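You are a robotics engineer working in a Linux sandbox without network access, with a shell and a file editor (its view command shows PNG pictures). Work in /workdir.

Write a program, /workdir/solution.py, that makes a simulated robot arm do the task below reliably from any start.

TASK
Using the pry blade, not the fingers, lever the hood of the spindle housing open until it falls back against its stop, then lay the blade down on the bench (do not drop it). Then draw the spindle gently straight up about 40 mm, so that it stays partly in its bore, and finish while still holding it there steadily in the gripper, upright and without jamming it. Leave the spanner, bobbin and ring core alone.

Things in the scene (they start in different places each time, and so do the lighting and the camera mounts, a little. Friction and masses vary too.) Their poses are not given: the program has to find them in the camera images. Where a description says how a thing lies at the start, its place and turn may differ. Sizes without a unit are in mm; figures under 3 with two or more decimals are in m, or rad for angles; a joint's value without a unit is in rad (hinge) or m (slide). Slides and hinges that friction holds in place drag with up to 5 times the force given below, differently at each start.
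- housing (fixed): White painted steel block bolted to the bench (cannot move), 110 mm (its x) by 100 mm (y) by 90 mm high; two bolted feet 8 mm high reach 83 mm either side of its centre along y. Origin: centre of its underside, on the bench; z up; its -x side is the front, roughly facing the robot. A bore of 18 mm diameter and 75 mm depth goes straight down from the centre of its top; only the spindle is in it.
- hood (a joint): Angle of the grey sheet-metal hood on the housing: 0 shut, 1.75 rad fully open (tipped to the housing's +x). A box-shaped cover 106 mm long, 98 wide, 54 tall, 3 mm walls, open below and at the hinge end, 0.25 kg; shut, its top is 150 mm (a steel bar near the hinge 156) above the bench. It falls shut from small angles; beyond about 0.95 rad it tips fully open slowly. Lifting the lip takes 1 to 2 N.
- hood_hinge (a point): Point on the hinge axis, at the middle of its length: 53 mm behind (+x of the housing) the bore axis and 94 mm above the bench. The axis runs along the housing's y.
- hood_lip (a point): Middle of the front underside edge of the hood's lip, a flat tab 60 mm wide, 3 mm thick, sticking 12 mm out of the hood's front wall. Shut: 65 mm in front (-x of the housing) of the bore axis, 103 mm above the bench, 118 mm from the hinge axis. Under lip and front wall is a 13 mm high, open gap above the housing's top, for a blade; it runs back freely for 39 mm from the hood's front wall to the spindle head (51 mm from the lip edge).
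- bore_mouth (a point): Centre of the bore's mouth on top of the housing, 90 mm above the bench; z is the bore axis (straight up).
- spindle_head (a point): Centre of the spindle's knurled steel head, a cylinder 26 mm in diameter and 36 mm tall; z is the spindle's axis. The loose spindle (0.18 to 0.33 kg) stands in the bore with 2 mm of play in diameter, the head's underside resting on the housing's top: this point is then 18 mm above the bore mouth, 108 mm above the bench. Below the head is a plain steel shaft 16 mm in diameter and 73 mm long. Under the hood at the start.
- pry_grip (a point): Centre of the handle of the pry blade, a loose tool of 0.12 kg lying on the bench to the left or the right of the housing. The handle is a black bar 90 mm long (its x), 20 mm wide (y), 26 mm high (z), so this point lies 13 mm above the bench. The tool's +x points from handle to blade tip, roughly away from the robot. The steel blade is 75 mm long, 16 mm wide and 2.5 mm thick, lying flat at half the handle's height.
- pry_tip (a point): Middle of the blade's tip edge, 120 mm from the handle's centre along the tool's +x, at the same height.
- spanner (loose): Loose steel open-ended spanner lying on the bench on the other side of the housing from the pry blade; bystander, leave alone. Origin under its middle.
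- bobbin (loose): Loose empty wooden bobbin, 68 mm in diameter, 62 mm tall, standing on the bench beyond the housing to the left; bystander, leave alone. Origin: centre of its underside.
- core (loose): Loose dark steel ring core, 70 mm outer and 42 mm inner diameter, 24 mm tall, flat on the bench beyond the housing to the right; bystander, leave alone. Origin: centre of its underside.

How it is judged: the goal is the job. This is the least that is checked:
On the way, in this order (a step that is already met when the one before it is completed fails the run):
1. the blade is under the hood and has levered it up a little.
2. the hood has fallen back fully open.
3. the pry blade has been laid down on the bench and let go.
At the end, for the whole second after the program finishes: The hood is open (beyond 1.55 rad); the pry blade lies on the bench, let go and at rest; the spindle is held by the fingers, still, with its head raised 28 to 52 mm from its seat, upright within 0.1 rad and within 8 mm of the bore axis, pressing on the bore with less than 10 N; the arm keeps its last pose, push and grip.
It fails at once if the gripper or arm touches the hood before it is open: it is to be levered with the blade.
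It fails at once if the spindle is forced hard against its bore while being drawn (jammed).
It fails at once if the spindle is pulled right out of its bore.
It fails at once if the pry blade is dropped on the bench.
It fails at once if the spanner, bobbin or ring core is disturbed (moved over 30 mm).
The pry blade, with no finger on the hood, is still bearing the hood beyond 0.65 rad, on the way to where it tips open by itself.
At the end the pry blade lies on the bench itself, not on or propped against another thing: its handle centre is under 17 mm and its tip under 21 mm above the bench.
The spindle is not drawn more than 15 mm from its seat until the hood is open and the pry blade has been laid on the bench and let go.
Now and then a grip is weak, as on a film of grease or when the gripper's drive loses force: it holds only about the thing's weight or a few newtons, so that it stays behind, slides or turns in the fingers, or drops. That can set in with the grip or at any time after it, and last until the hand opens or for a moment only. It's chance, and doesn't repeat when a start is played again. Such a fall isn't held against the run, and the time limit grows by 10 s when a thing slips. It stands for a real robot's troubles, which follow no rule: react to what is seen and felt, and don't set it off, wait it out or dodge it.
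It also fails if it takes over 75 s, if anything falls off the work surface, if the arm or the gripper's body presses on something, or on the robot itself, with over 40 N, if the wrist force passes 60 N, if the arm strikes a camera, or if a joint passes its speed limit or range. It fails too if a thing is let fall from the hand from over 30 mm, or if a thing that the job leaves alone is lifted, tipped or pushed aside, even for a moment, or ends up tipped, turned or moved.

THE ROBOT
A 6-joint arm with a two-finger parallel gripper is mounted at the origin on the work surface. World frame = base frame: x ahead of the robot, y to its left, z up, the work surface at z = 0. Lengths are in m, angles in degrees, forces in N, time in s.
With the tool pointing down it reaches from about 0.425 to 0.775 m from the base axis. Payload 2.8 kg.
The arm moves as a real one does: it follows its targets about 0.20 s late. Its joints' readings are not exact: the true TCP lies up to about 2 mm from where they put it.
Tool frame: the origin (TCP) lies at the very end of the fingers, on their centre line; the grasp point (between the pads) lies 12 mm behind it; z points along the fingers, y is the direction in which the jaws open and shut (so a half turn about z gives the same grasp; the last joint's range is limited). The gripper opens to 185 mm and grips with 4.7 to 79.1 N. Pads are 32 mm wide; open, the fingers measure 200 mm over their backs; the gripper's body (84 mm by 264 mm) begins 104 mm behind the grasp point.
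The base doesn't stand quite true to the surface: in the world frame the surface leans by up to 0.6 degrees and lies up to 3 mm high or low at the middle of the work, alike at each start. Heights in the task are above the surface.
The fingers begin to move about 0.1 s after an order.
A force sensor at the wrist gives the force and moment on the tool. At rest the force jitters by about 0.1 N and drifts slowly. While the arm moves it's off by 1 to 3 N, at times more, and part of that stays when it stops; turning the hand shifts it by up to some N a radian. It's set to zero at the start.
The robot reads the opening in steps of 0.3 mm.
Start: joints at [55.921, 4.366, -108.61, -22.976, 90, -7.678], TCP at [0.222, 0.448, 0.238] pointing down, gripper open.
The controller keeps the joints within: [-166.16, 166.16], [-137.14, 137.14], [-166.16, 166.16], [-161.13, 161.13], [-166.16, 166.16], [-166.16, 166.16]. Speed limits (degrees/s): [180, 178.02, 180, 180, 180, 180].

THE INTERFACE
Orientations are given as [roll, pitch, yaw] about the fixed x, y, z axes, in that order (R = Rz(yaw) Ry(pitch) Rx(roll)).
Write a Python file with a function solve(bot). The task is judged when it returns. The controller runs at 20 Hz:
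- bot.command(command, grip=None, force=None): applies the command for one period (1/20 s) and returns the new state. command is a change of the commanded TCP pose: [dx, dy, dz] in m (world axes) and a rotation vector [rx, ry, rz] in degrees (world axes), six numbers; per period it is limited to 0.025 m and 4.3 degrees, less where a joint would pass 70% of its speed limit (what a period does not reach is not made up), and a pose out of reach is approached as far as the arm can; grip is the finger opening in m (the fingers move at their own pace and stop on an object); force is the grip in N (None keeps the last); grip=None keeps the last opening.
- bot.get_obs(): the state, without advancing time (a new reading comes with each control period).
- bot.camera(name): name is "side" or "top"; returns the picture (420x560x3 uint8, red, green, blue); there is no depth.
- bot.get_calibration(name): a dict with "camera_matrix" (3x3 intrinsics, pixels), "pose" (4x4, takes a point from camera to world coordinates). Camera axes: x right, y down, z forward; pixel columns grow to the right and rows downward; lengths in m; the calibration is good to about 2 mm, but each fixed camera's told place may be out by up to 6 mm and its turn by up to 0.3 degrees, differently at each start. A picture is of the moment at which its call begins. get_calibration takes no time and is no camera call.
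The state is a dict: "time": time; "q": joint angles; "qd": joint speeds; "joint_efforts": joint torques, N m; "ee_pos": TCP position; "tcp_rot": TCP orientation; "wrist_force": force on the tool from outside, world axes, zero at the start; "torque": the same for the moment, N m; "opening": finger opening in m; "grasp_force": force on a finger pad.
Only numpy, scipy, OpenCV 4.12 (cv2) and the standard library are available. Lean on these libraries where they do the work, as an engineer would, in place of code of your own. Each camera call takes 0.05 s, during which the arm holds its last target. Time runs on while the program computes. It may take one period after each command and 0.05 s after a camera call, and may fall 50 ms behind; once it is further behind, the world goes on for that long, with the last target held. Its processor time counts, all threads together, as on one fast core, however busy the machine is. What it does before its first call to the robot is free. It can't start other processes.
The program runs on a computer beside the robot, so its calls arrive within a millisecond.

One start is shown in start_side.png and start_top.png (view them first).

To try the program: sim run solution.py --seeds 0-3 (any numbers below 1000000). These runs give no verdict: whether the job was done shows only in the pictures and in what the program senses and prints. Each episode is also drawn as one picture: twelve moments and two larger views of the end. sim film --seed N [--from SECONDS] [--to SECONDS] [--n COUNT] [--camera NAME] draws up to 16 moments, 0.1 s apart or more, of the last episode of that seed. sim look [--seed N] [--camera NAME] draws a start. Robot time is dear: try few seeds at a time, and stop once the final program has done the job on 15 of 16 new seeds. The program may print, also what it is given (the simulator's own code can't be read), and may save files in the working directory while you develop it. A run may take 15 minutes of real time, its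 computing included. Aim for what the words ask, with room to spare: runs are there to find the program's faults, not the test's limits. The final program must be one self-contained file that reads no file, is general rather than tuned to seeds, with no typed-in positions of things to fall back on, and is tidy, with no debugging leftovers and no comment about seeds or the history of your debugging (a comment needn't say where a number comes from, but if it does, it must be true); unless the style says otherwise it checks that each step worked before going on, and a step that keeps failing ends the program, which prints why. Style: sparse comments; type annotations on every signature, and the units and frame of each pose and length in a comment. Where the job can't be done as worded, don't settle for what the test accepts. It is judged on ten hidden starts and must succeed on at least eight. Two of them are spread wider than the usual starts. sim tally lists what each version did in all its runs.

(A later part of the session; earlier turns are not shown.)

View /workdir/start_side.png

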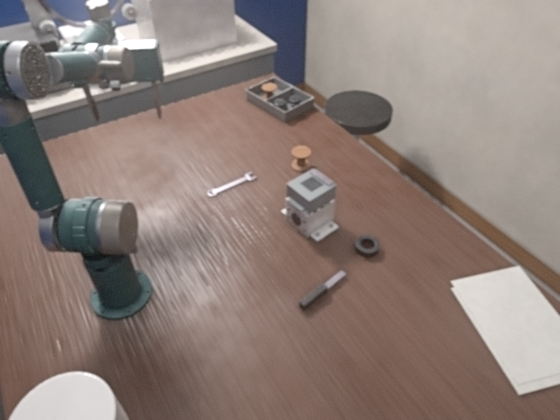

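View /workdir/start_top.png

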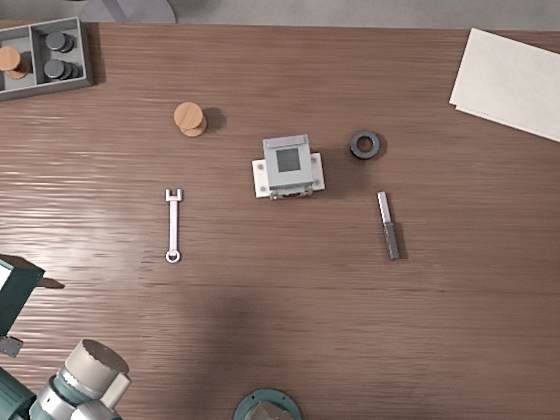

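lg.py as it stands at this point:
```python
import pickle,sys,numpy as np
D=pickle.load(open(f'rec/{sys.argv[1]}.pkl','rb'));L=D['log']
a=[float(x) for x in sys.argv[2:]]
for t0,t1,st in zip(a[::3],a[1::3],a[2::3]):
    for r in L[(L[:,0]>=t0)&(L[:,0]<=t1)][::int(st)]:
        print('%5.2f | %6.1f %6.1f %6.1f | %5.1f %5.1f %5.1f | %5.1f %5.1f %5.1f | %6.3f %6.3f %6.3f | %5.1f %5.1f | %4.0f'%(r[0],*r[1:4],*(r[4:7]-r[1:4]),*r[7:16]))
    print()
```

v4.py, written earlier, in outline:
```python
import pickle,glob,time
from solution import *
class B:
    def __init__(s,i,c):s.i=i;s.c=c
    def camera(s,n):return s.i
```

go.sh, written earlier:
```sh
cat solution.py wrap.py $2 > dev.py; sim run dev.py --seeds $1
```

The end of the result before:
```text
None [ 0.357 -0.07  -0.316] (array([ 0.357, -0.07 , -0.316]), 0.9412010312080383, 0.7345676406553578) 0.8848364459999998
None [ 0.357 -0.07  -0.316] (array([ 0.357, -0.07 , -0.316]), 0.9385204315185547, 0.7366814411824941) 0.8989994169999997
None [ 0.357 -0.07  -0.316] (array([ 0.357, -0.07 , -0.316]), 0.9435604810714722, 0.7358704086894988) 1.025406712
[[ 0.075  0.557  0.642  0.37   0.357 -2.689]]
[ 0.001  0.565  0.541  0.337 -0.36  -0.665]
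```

```bash
cd /workdir; python3 - <<'E'
s=open('wrap.py').read()
s=s.replace("        if FAULT:","        if force==35 and s.p[2]>.135 and not hasattr(s,'mid'): s.mid=1;z=s.b.get_obs()['ee_pos'][2];s.ims.append((z,'mid',s.b.camera('side')))\n        if FAULT:")
open('wrap.py','w').write(s)
E
sed 's/WG=0.0/WG=0.0215/; s/HIGH=.25/HIGH=.65/' f_lever.py > f_lever2.py
sh go.sh 147 f_carry.py; sh go.sh 20-21 f_carry.py; sh go.sh 22-23 f_lever2.py
```

```text
seed 147: ran (88.29 s, 1.34 s of it while the program computed)
  peaks (forces smoothed over 0.04 s; joint_speed as a share of its limit): {'wrist_N': 14.26, 'joint_speed': 0.59}
  printed:
    [0.3] [0.5193 0.0129 0.0376] [ 0.3784 -0.3128 -0.793 ] [ 0.3735 -0.1921 -0.4752]
    [8.8] INJECT drop
    [9.4] Trying again: the grip on the pry blade gave way.
    [18.1] Moving the pry blade to where it can be gripped upright.
    [22.8] laid [ 0.3831 -0.1966  0.0062] [ 0.3824 -0.1967  0.005  -0.4752  0.    ]
    [36.4] offset -0.009000000000000008
    [36.7] Trying again: the blade has turned in the fingers.
    [43.0] laid [ 0.3828 -0.1965  0.0149] [ 0.3824 -0.1967  0.005  -0.4752  0.    ]
    [50.8] The grip on the pry blade is weak: gripping again.
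    [51.6] laid [ 0.3821 -0.196   0.006 ] [ 0.3811 -0.1963  0.005  -0.4904  0.    ]
    [58.9] offset -0.0014988923117252584
    [63.4] front -0.05925518444059185
    [74.2] laid [ 0.383  -0.1967  0.0058] [ 0.3824 -0.1967  0.005  -0.4752  0.    ]
    [79.3] centred [0.5196 0.0134 0.1098] [ 0.8371  0.823  -0.1582]
    [82.9] centred [0.5204 0.0131 0.1089] [-0.3882  0.2223 -0.6558]
    [86.9] end 0.042 [ 0.1175  0.2631 -2.6917 -0.0136  0.0091 -0.0036] [0.5223 0.0224 0.0261]
    [86.9] Done: the hood is open, the pry blade is on the bench and the spindle is held drawn.
    rec 1873
seed 147 drawn, picture: /workdir/pics/film_32_147.png
1 run
seed 20: ran (47.8 s, 0.7 s of it while the program computed)
  peaks (forces smoothed over 0.04 s; joint_speed as a share of its limit): {'wrist_N': 14.92, 'joint_speed': 0.45}
  printed:
    [0.5] [0.6407 0.0563 0.026 ] [0.386  0.2295 0.1172] [0.3888 0.1588 0.3877]
    [6.6] INJECT drop
    [6.9] Trying again: the grip on the pry blade gave way.
    [8.6] Trying again: the pry blade slipped out of the fingers.
    [20.3] offset -0.0007519875864971937
    [33.3] laid [0.3991 0.1632 0.0052] [0.3981 0.1626 0.005  0.3877 0.    ]
    [39.3] centred [0.6421 0.0588 0.1087] [-0.3199 -0.7943 -0.826 ]
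    [42.3] centred [0.6431 0.0617 0.1099] [-0.4538 -0.0587  0.9251]
    [46.4] end 0.037 [-0.0622 -0.1398 -2.5818 -0.0064  0.0029 -0.003 ] [0.6392 0.0528 0.0223]
    [46.4] Done: the hood is open, the pry blade is on the bench and the spindle is held drawn.
    rec 1381
seed 21: ran (49.54 s, 0.74 s of it while the program computed)
  peaks (forces smoothed over 0.04 s; joint_speed as a share of its limit): {'wrist_N': 18.85, 'joint_speed': 0.44}
  printed:
    [0.4] [ 0.5999 -0.0503 -0.2511] [0.4116 0.3034 0.0275] [0.4102 0.0902 0.2164]
    [6.8] INJECT drop
    [7.4] Trying again: the grip on the pry blade gave way.
    [19.9] offset -0.00014478484808325143
    [24.6] front -0.05581444128144499
    [35.0] laid [0.4208 0.0929 0.0058] [ 0.42    0.0923  0.005   0.2164 -0.    ]
    [41.1] centred [ 0.5977 -0.0572  0.1091] [ 1.2012 -1.1318  8.4684]
    [44.2] centred [ 0.5967 -0.0557  0.1093] [ 0.1268 -0.0196 -2.1051]
    [48.1] end 0.039 [ 0.0473 -0.1423 -2.6847  0.0121 -0.0085 -0.0041] [ 0.5869 -0.0648 -0.2599]
    [48.1] Done: the hood is open, the pry blade is on the bench and the spindle is held drawn.
    rec 0774
seed 20 drawn, picture: /workdir/pics/film_34_20.png
seed 21 drawn, picture: /workdir/pics/film_34_21.png
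2 run
seed 22: ran (68.87 s, 0.82 s of it while the program computed)
  peaks (forces smoothed over 0.04 s; joint_speed as a share of its limit): {'wrist_N': 48.91, 'joint_speed': 0.65}
  printed:
    [0.6] [0.5023 0.005  0.0885] [ 0.4465 -0.2188 -0.3142] [ 0.3706 -0.1977 -0.49  ]
    [12.2] offset -0.0005270105550173043
    [17.2] INJECT weak
    [18.4] Trying again: the hood did not follow the blade.
    [26.6] laid [ 0.3797 -0.202   0.0002] [ 0.3794 -0.2024  0.005  -0.49    0.    ]
    [26.8] HARD [-10.2309  24.8122  36.9255]
    [26.8] HARD [-6.5534 33.3889 39.665 ]
    [26.9] HARD [-2.3643 35.0729 31.8183]
    [26.9] HARD [-0.5526 33.3615 29.7198]
    [27.0] HARD [ 0.481  32.703  28.7266]
    [27.0] HARD [ 1.2241 32.226  27.4938]
    [27.1] HARD [ 2.0261 31.9247 26.9306]
    [27.1] HARD [ 2.1781 31.8306 26.7005]
    [27.2] HARD [ 2.1798 31.6607 26.7481]
    [27.2] HARD [ 1.9556 31.734  26.8906]
    [39.6] offset 0.0005000305601282617
    [55.0] laid [ 0.3802 -0.2024  0.0069] [ 0.3794 -0.2024  0.005  -0.49   -0.    ]
    [60.4] centred [0.5029 0.0058 0.1107] [0.5904 0.9144 0.845 ]
    [63.5] centred [0.5029 0.0064 0.1103] [ 0.7763  0.5699 -0.8452]
    [67.5] end 0.041 [ 0.4277  0.1533 -2.2679 -0.0151 -0.0089 -0.0208] [0.5018 0.0075 0.0969]
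    [67.5] Done: the hood is open, the pry blade is on the bench and the spindle is held drawn.
    rec 3381
seed 23: ran (68.45 s, 0.9 s of it while the program computed)
  peaks (forces smoothed over 0.04 s; joint_speed as a share of its limit): {'wrist_N': 52.54, 'joint_speed': 0.54}
  printed:
    [0.5] [ 0.6499  0.1015 -0.2522] [ 0.5318 -0.186   0.4264] [ 0.4156 -0.0607 -0.145 ]
    [12.5] offset -0.0008655458315323106
    [17.4] INJECT weak
    [18.6] Trying again: the hood did not follow the blade.
    [26.9] HARD [-14.9925   0.1623  24.6339]
    [26.9] laid [ 0.4258 -0.0618 -0.0006] [ 0.4255 -0.0621  0.005  -0.145   0.    ]
    [27.0] HARD [-22.0258  11.9477  38.9018]
    [27.1] HARD [-22.0336  21.9495  42.3693]
    [27.1] HARD [-19.8746  26.4184  37.2781]
    [27.2] HARD [-15.8302  25.3146  33.6429]
    [27.2] HARD [-14.7066  24.9739  32.4271]
    [27.3] HARD [-13.8485  25.0457  32.1863]
    [27.3] HARD [-13.3653  24.7442  31.5751]
    [27.4] HARD [-13.0629  24.8238  31.2844]
    [27.4] HARD [-12.742   24.6446  30.9588]
    [27.5] HARD [-12.5203  24.5634  30.9104]
    [40.4] offset -0.0003540691137826901
    [53.2] laid [ 0.4262 -0.0619  0.0069] [ 0.4255 -0.0621  0.005  -0.145   0.    ]
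    [59.3] centred [0.6511 0.1038 0.1098] [-0.3941  0.9881  8.5753]
    [62.8] centred [0.6514 0.1052 0.1095] [-0.0993  0.4933 -2.1609]
    [67.0] end 0.04 [ 0.0137  0.1618 -2.0031 -0.0082 -0.0004 -0.0112] [ 0.6379  0.0975 -0.243 ]
    [67.0] Done: the hood is open, the pry blade is on the bench and the spindle is held drawn.
    rec 1784
seed 22 drawn, picture: /workdir/pics/film_36_22.png
seed 23 drawn, picture: /workdir/pics/film_36_23.png
2 run
```

```bash
cd /workdir; python3 lg.py 1873 15.5 23.5 4 28 34 3; cat > v9.py <<'E'
from v4 import *
import sys
ang=np.arange(0.0, STOP_ANGLE + 0.1, 0.025)
for f in sys.argv[1:]:
    D=pickle.load(open(f,'rb'));tops=[x for x in D['ims'] if x[1]=='top'];h=find_housing(View(B(tops[0][2],D['cal']['top']),''));o=[]
    for t,n,im in tops[1:-1]:
        v=View(B(im,D['cal']['top']),'');a=hood_angle(v,h);s=DBG[-1];m=abs(ang-a)>.12;o.append('%.1f: %.2f (%.2f/%.2f@%.2f)'%(t,a,s.max(),s[m].max(),ang[m][s[m].argmax()]))
    print(f,' | '.join(o))
E
python3 v9.py rec/{3381,1784,1381,0774,0246,3254,6279,4470}.pkl
```

```text
15.50 |  351.7  -67.8   18.7 |   0.1   0.4   7.5 |  -1.2  -0.9   0.2 | -0.037 -0.001 -0.031 |  59.9   0.0 |  -14
15.70 |  351.7  -67.8   11.2 |   0.1   0.4   7.5 |  -1.2  -1.1   0.4 | -0.036  0.011 -0.051 |  59.9   0.0 |  -14
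15.90 |  351.7  -67.8    5.0 |   0.1   0.4   6.3 |  -0.9  -1.0  -0.1 | -0.041  0.013 -0.045 |  59.9   0.0 |  -14
16.10 |  351.7  -67.8    5.0 |  -0.4   0.6   1.0 |  -1.3  -1.1  -0.5 | -0.026  0.013 -0.036 |  59.9   0.0 |  -14
16.30 |  351.7  -67.8    5.0 |   0.4   0.3   1.1 |  -1.2  -1.1  -0.1 | -0.027  0.017 -0.049 |  54.0   0.0 |  -14
16.50 |  351.7  -67.8    5.0 |   0.4   0.3   1.0 |  -1.3  -1.3   0.1 | -0.035  0.020 -0.041 |  38.4   0.0 |  -14
16.70 |  351.7  -67.8    5.0 |   0.4   0.4   0.9 |  -1.7  -1.3   1.1 | -0.048  0.153 -0.043 |  25.9  15.0 |  -14
16.90 |  351.7  -67.8    5.0 |   0.4   0.3   0.9 |  -1.8  -1.1   2.0 | -0.030  0.164 -0.062 |  25.6  60.0 |  -14
17.10 |  351.7  -67.8    6.0 |   0.4   0.3  -0.1 |  -2.2  -1.0   3.1 |  0.005  0.240 -0.067 |  25.6  60.0 |  -14
17.30 |  351.7  -67.8   25.7 |  -2.7   1.5 -18.7 |  -1.3  -0.8  -2.5 | -0.053  0.014 -0.045 |  25.6  60.0 |  -14
17.50 |  351.7  -67.8   53.4 |  -4.5   2.3 -28.2 |  -1.3  -0.3  -0.9 | -0.043  0.010 -0.044 |  25.6  60.0 |  -14
17.70 |  351.7  -67.8   79.7 |  -3.1   1.7 -27.5 |  -0.9  -1.3  -1.2 | -0.029  0.011 -0.045 |  25.6  60.0 |  -14
17.90 |  351.7  -67.8   88.0 |  -1.7   1.2 -11.0 |  -1.0  -0.4  -0.9 | -0.027  0.026 -0.040 |  25.6  60.0 |  -14
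18.10 |  350.6  -67.8   88.0 |  -0.8   1.3  -2.5 |  -1.6  -0.7  -1.0 | -0.032  0.051 -0.051 |  25.6  60.0 |  -14
18.30 |  336.4  -68.4   88.0 |  13.4   1.4   0.8 |  -0.3  -0.8  -0.7 | -0.029 -0.098 -0.041 |  25.6  60.0 |  -14
18.55 |  332.7  -80.5   88.0 |   1.9  13.3   0.0 |  -2.0  -0.3  -1.2 |  0.042  0.101 -0.047 |  25.6  60.0 |  -14
18.75 |  334.2 -120.8   88.0 |  -2.7  35.9   0.3 |  -1.7  -0.3  -0.6 |  0.059  0.087 -0.033 |  25.6  60.0 |  -14
18.95 |  346.6 -139.8   88.0 | -12.2  24.0   1.5 |  -2.0  -1.6  -1.1 | -0.054  0.104 -0.041 |  25.6  60.0 |  -14
19.15 |  372.3 -178.6   88.0 | -22.8  36.2   1.3 |  -1.5  -0.1  -1.3 |  0.023  0.060 -0.043 |  25.6  60.0 |  -18
19.35 |  382.4 -196.7   88.0 | -10.3  19.1   1.4 |  -1.4  -1.9  -1.1 | -0.139 -0.048 -0.056 |  25.6  60.0 |  -24
19.55 |  382.4 -196.7   88.0 |  -1.6   3.4   1.0 |  -0.8  -1.3  -1.6 | -0.067  0.015 -0.042 |  25.6  60.0 |  -27
19.75 |  382.4 -196.7   88.0 |  -0.1   1.3   1.0 |  -1.2  -1.1  -1.3 | -0.019  0.030 -0.052 |  25.6  60.0 |  -27
19.95 |  382.4 -196.7   88.0 |   0.3   0.9   0.9 |  -1.4  -0.9  -1.2 | -0.030  0.024 -0.053 |  25.9  33.7 |  -27
20.15 |  382.4 -196.7   88.0 |   0.3   0.7   0.8 |  -1.3  -0.8  -1.3 | -0.024  0.022 -0.036 |  25.9  14.0 |  -27
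20.35 |  382.4 -196.7   76.9 |   0.3   0.6  10.4 |  -2.1  -0.5  -1.7 |  0.030  0.115 -0.046 |  25.9  14.0 |  -27
20.55 |  382.4 -196.7   54.4 |   3.1  -1.4  22.5 |  -1.8  -1.2  -0.7 | -0.016  0.043 -0.048 |  25.9  14.0 |  -27
20.75 |  382.4 -196.7   31.4 |   2.6  -1.1  23.4 |  -1.1  -0.5  -1.1 | -0.033  0.027 -0.057 |  25.9  14.0 |  -27
20.95 |  382.4 -196.7   15.8 |   2.2  -0.8  16.4 |  -0.9  -1.1  -1.6 | -0.026  0.027 -0.034 |  25.9  14.0 |  -27
21.15 |  382.4 -196.7   15.0 |   1.3  -0.1   3.0 |  -1.9  -1.0  -2.1 | -0.031  0.025 -0.053 |  25.9  14.0 |  -27
21.35 |  382.4 -196.7   14.5 |   1.2   0.0   2.1 |  -1.5  -1.0  -1.0 | -0.023  0.031 -0.045 |  25.9  14.0 |  -27
21.55 |  382.4 -196.7   13.0 |   0.9   0.2   2.7 |  -1.3  -1.0  -1.0 | -0.035  0.023 -0.057 |  25.9  14.0 |  -27
21.75 |  382.4 -196.7   11.4 |   0.5   0.5   2.4 |  -1.3  -1.0  -1.2 | -0.016  0.019 -0.047 |  25.9  14.0 |  -27
21.95 |  382.4 -196.7    9.8 |   0.4   0.4   2.3 |  -1.5  -0.9  -1.3 | -0.020  0.030 -0.056 |  25.9  14.0 |  -27
22.15 |  382.4 -196.7    8.2 |   0.3   0.4   2.3 |  -1.5  -0.9  -1.3 | -0.027  0.030 -0.057 |  25.9  14.0 |  -27
22.35 |  382.4 -196.7    6.6 |   0.3   0.5   2.3 |  -1.3  -1.1  -1.3 | -0.031  0.033 -0.045 |  25.9  14.0 |  -27
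22.55 |  382.4 -196.7    5.0 |   0.3   0.5   2.3 |  -1.3  -1.0  -1.1 | -0.031  0.030 -0.045 |  25.9  14.0 |  -27
22.75 |  382.8 -196.3    6.2 |   0.4  -0.3  -0.0 |  -3.4   0.5   8.2 |  0.264  0.552 -0.048 |  25.9  14.0 |  -27
22.95 |  382.8 -196.3    6.2 |   0.3  -0.2  -0.3 |  -1.3  -1.1   0.0 | -0.056  0.006 -0.057 |  33.1   0.0 |  -27
23.15 |  382.8 -196.3    6.2 |  -0.4   0.3  -0.2 |  -1.2  -0.9  -0.1 | -0.034  0.023 -0.046 |  52.1   0.0 |  -27
23.35 |  382.8 -196.3    6.2 |  -0.3   0.2   0.4 |  -1.5  -1.0  -0.3 | -0.028  0.023 -0.054 |  54.9   0.0 |  -27

28.02 |  399.0 -206.2   38.0 |   1.0  -1.3   2.5 |  -1.2  -1.3  -0.1 | -0.028  0.024 -0.050 |  59.9   0.0 |  -24
28.18 |  399.0 -206.2   37.3 |   0.9  -0.7   2.8 |  -1.5  -1.1  -0.3 | -0.025  0.011 -0.055 |  59.9   0.0 |  -24
28.32 |  399.0 -206.2   31.8 |   1.0  -0.2   7.0 |  -1.4  -1.1   0.0 | -0.018  0.020 -0.054 |  59.9   0.0 |  -24
28.48 |  399.0 -206.2   26.2 |   0.6   0.1   7.8 |  -1.7  -1.2  -0.4 | -0.020  0.019 -0.041 |  59.9   0.0 |  -24
28.62 |  399.0 -206.2   20.6 |   0.3   0.4   7.6 |  -1.8  -1.1   0.1 | -0.020  0.024 -0.046 |  59.9   0.0 |  -24
28.77 |  399.0 -206.2   15.0 |   0.3   0.4   7.7 |  -1.6  -1.1  -0.1 | -0.028  0.024 -0.059 |  59.9   0.0 |  -24
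28.93 |  399.0 -206.2    9.4 |   0.3   0.4   7.7 |  -1.2  -0.8  -0.1 | -0.028  0.012 -0.053 |  59.9   0.0 |  -24
29.07 |  399.0 -206.2    5.0 |   0.3   0.4   6.6 |  -1.1  -1.1  -0.3 | -0.024  0.005 -0.049 |  59.9   0.0 |  -24
29.23 |  399.0 -206.2    5.0 |  -0.0   0.7   2.0 |  -1.4  -1.1  -0.4 | -0.042  0.021 -0.062 |  59.9   0.0 |  -24
29.38 |  399.0 -206.2    5.0 |   0.2   0.4   1.0 |  -1.4  -1.0  -0.2 | -0.038  0.018 -0.047 |  59.9   0.0 |  -24
29.52 |  399.0 -206.2    5.0 |   0.4   0.3   1.1 |  -1.4  -1.2  -0.1 | -0.041  0.016 -0.048 |  50.2   0.0 |  -24
29.68 |  399.0 -206.2    5.0 |   0.4   0.4   1.0 |  -1.4  -1.1  -0.0 | -0.021  0.004 -0.047 |  38.4   0.0 |  -24
29.82 |  399.0 -206.2    5.0 |   0.3   0.4   0.8 |  -1.7  -1.0   0.3 |  0.034  0.085 -0.062 |  26.5   8.3 |  -24
29.98 |  399.0 -206.2    5.0 |   0.4   0.4   0.9 |  -1.4  -1.4   1.1 | -0.068  0.059 -0.030 |  25.6  59.6 |  -24
30.12 |  399.0 -206.2    5.0 |   0.4   0.4   0.9 |  -1.3  -1.4   1.2 | -0.074  0.062 -0.044 |  25.6  59.6 |  -24
30.27 |  399.0 -206.2    8.8 |   0.3   0.4  -3.0 |  -1.4  -1.3   1.0 | -0.090  0.058 -0.023 |  25.6  59.6 |  -24
30.43 |  399.0 -206.2   25.7 |  -1.2   1.6 -18.6 |  -1.2  -1.0  -2.4 | -0.039  0.006 -0.050 |  25.6  59.6 |  -24
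30.57 |  399.0 -206.2   46.5 |  -3.5   3.2 -27.3 |  -1.9  -1.0  -2.1 | -0.025  0.030 -0.039 |  25.6  59.6 |  -24
30.73 |  399.0 -206.2   67.3 |  -2.8   2.7 -28.7 |  -1.2  -1.3  -1.6 | -0.055 -0.015 -0.045 |  25.6  59.6 |  -24
30.88 |  399.0 -206.2   84.2 |  -2.3   2.4 -25.2 |  -1.2  -1.4  -1.6 | -0.040  0.010 -0.052 |  25.6  59.6 |  -24
31.02 |  399.0 -206.2   88.0 |  -1.6   1.8 -11.2 |  -1.6  -0.6  -1.2 | -0.045  0.010 -0.046 |  25.6  59.6 |  -24
31.18 |  399.0 -206.2   88.0 |  -1.3   1.6  -3.3 |  -1.7  -1.0  -0.9 | -0.028  0.021 -0.045 |  25.6  59.6 |  -24
31.32 |  374.1 -207.1   88.0 |  23.9   2.1  -0.6 |   0.2  -0.8  -0.9 | -0.038 -0.214 -0.039 |  25.6  59.6 |  -24
31.48 |  341.2 -208.3   88.0 |  39.7   2.5   0.6 |  -0.5  -0.2  -2.1 | -0.030 -0.072 -0.040 |  25.6  59.6 |  -24
31.62 |  337.2 -201.5   90.4 |  16.0  -4.7  -2.1 |  -2.9  -1.6  -1.2 | -0.072  0.170 -0.041 |  25.6  59.6 |  -24
31.77 |  336.0 -168.8  101.7 |   5.8 -32.1 -10.2 |  -1.9  -2.8  -1.7 | -0.221  0.054 -0.046 |  25.6  59.6 |  -23
31.93 |  334.3 -124.0  117.2 |   4.2 -52.2 -16.2 |  -1.1  -3.7  -1.7 | -0.154  0.038 -0.044 |  25.6  59.6 |  -20
32.08 |  332.6  -78.7  132.8 |   4.8 -57.7 -17.5 |  -1.4  -1.7  -1.2 | -0.061  0.017 -0.049 |  25.6  59.6 |  -15
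32.23 |  330.9  -34.0  148.3 |   4.7 -57.8 -18.1 |   0.2  -2.5  -1.9 | -0.054 -0.046 -0.040 |  25.6  59.6 |  -10
32.38 |  329.7   -1.3  159.6 |   2.1 -45.7 -16.5 |  -1.0  -0.1  -1.0 |  0.052  0.015 -0.025 |  25.6  59.6 |   -4
32.52 |  330.4    5.8  162.0 |   0.5 -19.1  -6.4 |  -1.5   0.8  -0.7 |  0.146  0.013 -0.041 |  25.6  59.6 |   -0
32.67 |  341.6    6.2  162.0 | -10.5  -4.9  -1.3 |  -2.0  -0.7  -2.0 |  0.033  0.139 -0.036 |  25.6  59.6 |    2
32.83 |  356.3    6.8  162.0 | -17.7  -1.6   0.3 |  -1.4  -0.1  -1.6 | -0.004  0.091 -0.026 |  25.6  59.6 |    2
32.98 |  369.9    7.3  162.0 | -18.0  -0.9  -0.1 |  -0.3  -1.1  -1.4 | -0.034 -0.004 -0.030 |  25.6  59.6 |    2
33.12 |  373.4    7.4  162.0 |  -8.6  -0.4  -0.2 |   0.1  -0.5  -1.5 | -0.020 -0.060 -0.038 |  25.6  59.6 |    2
33.27 |  373.4    7.4  162.0 |  -2.1   0.1   0.1 |  -0.6  -1.1  -1.4 | -0.023 -0.047 -0.022 |  25.6  59.6 |    2
33.42 |  373.4    7.4  162.0 |  -0.5   0.4   0.6 |  -0.6  -1.1  -1.3 | -0.034 -0.006 -0.029 |  25.6  59.6 |    2
33.58 |  373.4    7.4  162.0 |   0.1   0.4   0.9 |  -0.8  -1.0  -1.3 | -0.035  0.017 -0.033 |  25.6  59.6 |    2
33.73 |  373.4    7.4  161.5 |   0.2   0.4   1.3 |  -1.0  -1.0  -1.4 | -0.034  0.012 -0.037 |  25.6  59.6 |    2
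33.88 |  373.4    7.4  160.5 |   0.7   0.4   2.4 |  -0.8  -0.9  -1.2 | -0.035  0.008 -0.038 |  25.6  59.6 |    2

rec/3381.pkl 17.1: 0.25 (0.67/0.53@0.50) | 18.3: 0.00 (0.57/0.47@0.33) | 18.8: 0.00 (0.61/0.50@0.33) | 29.1: 0.00 (0.63/0.51@0.33) | 29.4: 0.00 (0.63/0.51@0.33) | 44.6: 0.25 (0.69/0.54@0.50) | 45.8: 0.65 (0.64/0.56@0.80) | 48.0: 1.28 (0.73/0.72@1.75) | 48.3: 1.28 (0.72/0.72@1.75) | 48.5: 1.28 (0.72/0.72@1.75) | 48.8: 1.28 (0.72/0.72@1.75) | 49.0: 1.28 (0.72/0.72@1.75) | 49.3: 1.28 (0.72/0.72@1.75) | 49.5: 1.28 (0.72/0.72@1.75) | 49.8: 1.28 (0.72/0.72@1.75) | 50.0: 1.28 (0.72/0.72@1.75) | 50.3: 1.75 (0.72/0.72@1.28)
rec/1784.pkl 17.4: 0.25 (0.71/0.50@0.38) | 18.6: 0.15 (0.52/0.50@0.00) | 19.0: 0.00 (0.67/0.51@0.12) | 29.9: 0.00 (0.70/0.50@0.12) | 30.2: 0.00 (0.70/0.50@0.12) | 45.3: 0.25 (0.71/0.49@0.38) | 46.6: 0.65 (0.66/0.47@0.78) | 48.8: 1.73 (0.63/0.46@1.60)
rec/1381.pkl 6.9: 0.00 (0.65/0.46@0.30) | 10.5: 0.00 (0.65/0.46@0.30) | 10.8: 0.00 (0.65/0.46@0.30) | 25.2: 0.25 (0.69/0.54@0.48) | 26.4: 0.65 (0.66/0.59@0.78) | 28.6: 1.75 (0.74/0.58@1.18)
rec/0774.pkl 9.7: 0.00 (0.65/0.48@0.30) | 10.1: 0.00 (0.64/0.48@0.30) | 27.1: 0.23 (0.67/0.54@0.48) | 28.3: 0.65 (0.69/0.57@0.78) | 30.5: 1.75 (0.71/0.61@1.20)
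rec/0246.pkl 17.3: 0.25 (0.66/0.47@0.38) | 18.5: 0.62 (0.79/0.58@0.80) | 20.7: 1.75 (0.79/0.60@1.28)
rec/3254.pkl 18.6: 0.25 (0.79/0.50@0.38) | 19.8: 0.65 (0.73/0.50@0.78) | 22.0: 1.75 (0.78/0.51@1.28)
rec/6279.pkl 16.2: 0.25 (0.61/0.43@0.03) | 17.4: 0.65 (0.64/0.49@0.80) | 19.6: 1.75 (0.70/0.53@1.23)
rec/4470.pkl 14.2: 0.00 (0.73/0.51@0.15) | 29.3: 0.25 (0.84/0.57@0.50) | 30.5: 0.65 (0.86/0.64@0.80) | 32.7: 1.75 (0.79/0.71@1.28)
```

```bash
cd /workdir; python3 lg.py 1873 33.9 43.4 3; sim film --seed 147 --from 30 --to 44 --n 12
```

```text
33.92 |  373.4    7.4  160.1 |   1.1   0.3   2.8 |  -0.7  -0.9  -1.3 | -0.031  0.013 -0.031 |  25.6  59.6 |    2
34.08 |  373.4    7.4  159.0 |   2.2   0.1   3.9 |  -0.9  -0.9  -1.5 | -0.021  0.009 -0.021 |  25.6  59.6 |    2
34.23 |  373.4    7.4  157.9 |   2.0   0.2   3.8 |  -0.8  -0.9  -1.4 | -0.025  0.008 -0.038 |  25.6  59.6 |    2
34.38 |  373.4    7.4  156.7 |   0.9   0.4   2.8 |  -0.7  -0.8  -1.3 | -0.033  0.010 -0.028 |  25.6  59.6 |    2
34.52 |  373.4    7.4  155.6 |   0.6   0.4   2.5 |  -0.9  -1.2  -1.3 | -0.035  0.014 -0.037 |  25.6  59.6 |    2
34.67 |  373.4    7.4  154.5 |   0.5   0.4   2.3 |  -0.8  -1.0  -1.2 | -0.031  0.006 -0.030 |  25.6  59.6 |    2
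34.83 |  373.4    7.4  153.4 |   0.4   0.4   2.2 |  -0.8  -0.9  -1.3 | -0.032  0.006 -0.031 |  25.6  59.6 |    2
34.98 |  373.4    7.4  152.3 |   0.3   0.4   2.2 |  -0.7  -1.3  -1.4 | -0.027  0.003 -0.027 |  25.6  59.6 |    2
35.12 |  373.4    7.4  151.1 |   0.3   0.5   2.2 |  -0.8  -1.0  -1.0 | -0.027 -0.004 -0.027 |  25.6  59.6 |    2
35.27 |  373.4    7.4  150.0 |   0.3   0.4   2.2 |  -0.6  -1.1  -1.4 | -0.056 -0.003 -0.045 |  25.9  34.1 |    2
35.42 |  373.4    7.4  148.9 |   0.3   0.5   2.2 |  -0.8  -1.1  -1.3 | -0.033  0.003 -0.032 |  25.9  17.9 |    2
35.58 |  373.4    7.4  147.8 |   0.3   0.5   2.2 |  -0.8  -1.0  -1.5 | -0.026  0.010 -0.042 |  25.9  17.9 |    2
35.73 |  373.4    7.4  146.7 |   0.3   0.4   2.2 |  -0.7  -1.2  -1.1 | -0.041  0.005 -0.032 |  25.9  17.9 |    2
35.88 |  373.4    7.4  145.5 |   0.3   0.5   2.2 |  -0.8  -1.1  -1.5 | -0.024  0.001 -0.049 |  25.9  17.9 |    2
36.02 |  373.4    7.4  144.5 |   0.3   0.5   2.1 |  -0.9  -1.0  -1.3 | -0.023  0.005 -0.038 |  25.9  17.9 |    2
36.17 |  373.4    7.4  144.0 |   0.3   0.5   1.5 |  -0.7  -0.9  -1.3 | -0.033 -0.003 -0.028 |  25.9  17.9 |    2
36.33 |  373.4    7.4  144.0 |   0.2   0.5   0.9 |  -0.8  -1.0  -1.2 | -0.032  0.007 -0.024 |  25.9  17.9 |    2
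36.48 |  373.4    7.4  145.7 |   0.3   0.5  -0.9 |  -0.7  -1.0  -1.2 | -0.020 -0.008 -0.028 |  25.9  17.9 |    2
36.62 |  373.4    7.4  150.3 |  -0.7   0.6  -6.0 |  -0.6  -0.8  -1.3 | -0.046 -0.045 -0.026 |  25.9  17.9 |    2
36.77 |  370.8    7.3  152.0 |   0.9   0.9  -4.8 |  -0.7  -1.0  -1.6 | -0.022 -0.002 -0.019 |  25.9  17.9 |    2
36.92 |  347.3    6.4  152.0 |  23.8   1.8   0.9 |   0.6  -1.0  -0.8 | -0.003 -0.154 -0.040 |  25.9  17.9 |    2
37.08 |  329.4    5.8  152.0 |  25.7   2.4   3.2 |  -0.4  -1.1  -1.6 | -0.020  0.017 -0.021 |  25.9  17.9 |    2
37.27 |  330.4  -19.9  152.0 |   5.8  25.7   3.7 |  -1.4   0.8  -1.0 |  0.148  0.095 -0.042 |  25.9  17.9 |    2
37.42 |  332.2  -67.1  152.0 |   1.2  52.1   2.7 |  -0.3   0.0  -1.2 |  0.101 -0.031 -0.049 |  25.9  17.9 |    2
37.58 |  333.9 -111.9  152.0 |  -3.3  58.9  -0.5 |  -1.8   0.2  -2.4 |  0.022  0.038 -0.029 |  25.9  17.9 |    2
37.73 |  335.6 -125.8  150.4 |  -3.3  31.5   1.2 |  -0.6  -2.8  -1.2 | -0.221 -0.013 -0.027 |  25.9  17.9 |    2
37.88 |  350.9 -145.7  131.7 | -15.5  27.5  18.3 |  -2.1  -0.9  -0.2 | -0.038  0.088 -0.019 |  25.9  17.9 |    1
38.02 |  368.4 -172.2  108.3 | -21.0  33.7  29.0 |  -1.7  -0.7  -0.8 |  0.017  0.034 -0.029 |  25.9  17.9 |   -6
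38.17 |  381.3 -194.8   89.6 | -18.6  32.4  26.2 |  -0.8  -1.3  -1.8 | -0.058 -0.023 -0.049 |  25.9  17.9 |  -15
38.33 |  382.4 -196.7   88.0 |  -8.0  13.7   8.0 |   0.4  -2.4  -1.9 | -0.168 -0.066 -0.048 |  25.9  17.9 |  -23
38.48 |  382.4 -196.7   88.0 |  -3.3   5.4   1.3 |  -1.4  -1.3  -1.9 | -0.072 -0.014 -0.068 |  25.9  17.9 |  -26
38.62 |  382.4 -196.7   88.0 |  -0.6   2.1   1.7 |  -1.3  -1.1  -1.5 | -0.040  0.011 -0.045 |  25.9  17.9 |  -27
38.77 |  382.4 -196.7   88.0 |   0.1   1.1   1.4 |  -1.5  -0.9  -1.2 | -0.039  0.013 -0.049 |  25.9  17.9 |  -27
38.92 |  382.4 -196.7   88.0 |   0.2   0.7   1.1 |  -1.4  -1.1  -1.3 | -0.026  0.013 -0.048 |  25.9  17.9 |  -27
39.08 |  382.4 -196.7   88.0 |   0.3   0.6   0.9 |  -1.4  -1.0  -1.3 | -0.024  0.007 -0.038 |  25.9  19.0 |  -27
39.23 |  382.4 -196.7   87.1 |   0.3   0.5   1.7 |  -1.4  -0.8  -1.4 | -0.035  0.017 -0.051 |  25.9  14.0 |  -27
39.38 |  382.4 -196.7   79.5 |   1.5  -0.4   9.1 |  -1.5  -0.9  -1.1 | -0.020  0.044 -0.044 |  25.9  14.0 |  -27
39.52 |  382.4 -196.7   71.5 |   3.2  -1.6  12.5 |  -1.0  -1.4  -1.0 | -0.061 -0.008 -0.058 |  25.9  14.0 |  -27
39.67 |  382.4 -196.7   63.5 |   1.2  -0.3  11.1 |  -1.2  -1.1  -0.9 | -0.025  0.037 -0.055 |  25.9  14.0 |  -27
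39.83 |  382.4 -196.7   55.5 |   0.7   0.1  10.8 |  -1.3  -1.7  -0.9 | -0.033  0.010 -0.048 |  25.9  14.0 |  -27
39.98 |  382.4 -196.7   47.5 |   0.5   0.2  10.8 |  -1.9  -1.5  -1.1 | -0.045  0.012 -0.048 |  25.9  14.0 |  -27
40.12 |  382.4 -196.7   39.5 |   0.4   0.3  10.8 |  -1.4  -0.9  -1.3 | -0.031  0.026 -0.049 |  25.9  14.0 |  -27
40.27 |  382.4 -196.7   31.9 |   0.3   0.3  10.4 |  -1.5  -1.0  -1.8 | -0.024  0.010 -0.056 |  25.9  14.0 |  -27
40.42 |  382.4 -196.7   31.0 |  -0.0   0.6   3.8 |  -1.1  -0.9  -1.6 | -0.048  0.018 -0.046 |  25.9  14.0 |  -27
40.58 |  382.4 -196.7   31.0 |   0.0   0.6   1.2 |  -1.6  -0.8  -1.4 | -0.035  0.018 -0.051 |  25.9  14.0 |  -27
40.73 |  382.4 -196.7   30.5 |   0.4   0.2   1.7 |  -1.3  -1.2  -1.4 | -0.033  0.011 -0.047 |  25.9  14.0 |  -27
40.88 |  382.4 -196.7   29.6 |   0.5   0.2   2.1 |  -1.4  -1.2  -1.3 | -0.038  0.027 -0.049 |  25.9  14.0 |  -27
41.02 |  382.4 -196.7   28.5 |   0.4   0.3   2.3 |  -1.3  -1.0  -1.2 | -0.040  0.008 -0.055 |  25.9  14.0 |  -27
41.17 |  382.4 -196.7   27.3 |   0.3   0.3   2.3 |  -1.4  -1.0  -1.1 | -0.047  0.011 -0.051 |  25.9  14.0 |  -27
41.33 |  382.4 -196.7   26.1 |   0.3   0.4   2.3 |  -1.4  -1.1  -1.6 | -0.036  0.025 -0.060 |  25.9  14.0 |  -27
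41.48 |  382.4 -196.7   24.9 |   0.3   0.4   2.3 |  -1.2  -1.2  -1.2 | -0.036  0.013 -0.053 |  25.9  14.0 |  -27
41.62 |  382.4 -196.7   23.6 |   0.2   0.4   2.3 |  -1.5  -1.0  -1.3 | -0.028  0.011 -0.053 |  25.9  14.0 |  -27
41.77 |  382.4 -196.7   22.4 |   0.3   0.4   2.3 |  -1.4  -1.1  -1.3 | -0.040  0.004 -0.055 |  25.9  14.0 |  -27
41.92 |  382.4 -196.7   21.2 |   0.3   0.4   2.3 |  -1.3  -0.9  -1.1 | -0.041  0.002 -0.054 |  25.9  14.0 |  -27
42.08 |  382.4 -196.7   20.0 |   0.2   0.4   2.3 |  -1.4  -0.9  -1.2 | -0.036  0.017 -0.053 |  25.9  14.0 |  -27
42.23 |  382.4 -196.7   18.8 |   0.3   0.4   2.3 |  -1.6  -0.9  -1.1 | -0.031  0.003 -0.051 |  25.9  14.0 |  -27
42.38 |  382.4 -196.7   17.6 |   0.3   0.4   2.3 |  -1.4  -1.0  -1.2 | -0.033  0.005 -0.053 |  25.9  14.0 |  -27
42.52 |  382.4 -196.7   16.4 |   0.3   0.4   2.3 |  -1.3  -0.9  -1.3 | -0.040  0.011 -0.048 |  25.9  14.0 |  -27
42.67 |  382.4 -196.7   15.2 |   0.3   0.3   2.3 |  -1.3  -1.1  -1.5 | -0.037  0.016 -0.048 |  25.9  14.0 |  -27
42.83 |  382.4 -196.7   14.0 |   0.3   0.4   2.3 |  -1.3  -0.8  -1.2 | -0.029  0.008 -0.058 |  25.9  14.0 |  -27
42.98 |  382.4 -196.7   12.8 |   0.4   0.3   2.4 |  -2.3  -0.3   2.9 |  0.240  0.417 -0.068 |  25.9  14.0 |  -27
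43.12 |  382.7 -196.4   15.2 |   0.1  -0.1  -0.5 |  -0.9  -1.4   3.5 | -0.026  0.029 -0.053 |  25.9  14.0 |  -27
43.27 |  382.7 -196.4   15.2 |  -0.4   0.3  -0.8 |  -1.4  -0.8  -0.4 | -0.025  0.016 -0.052 |  37.8   0.0 |  -27

picture: /workdir/pics/part_2_147.png
```

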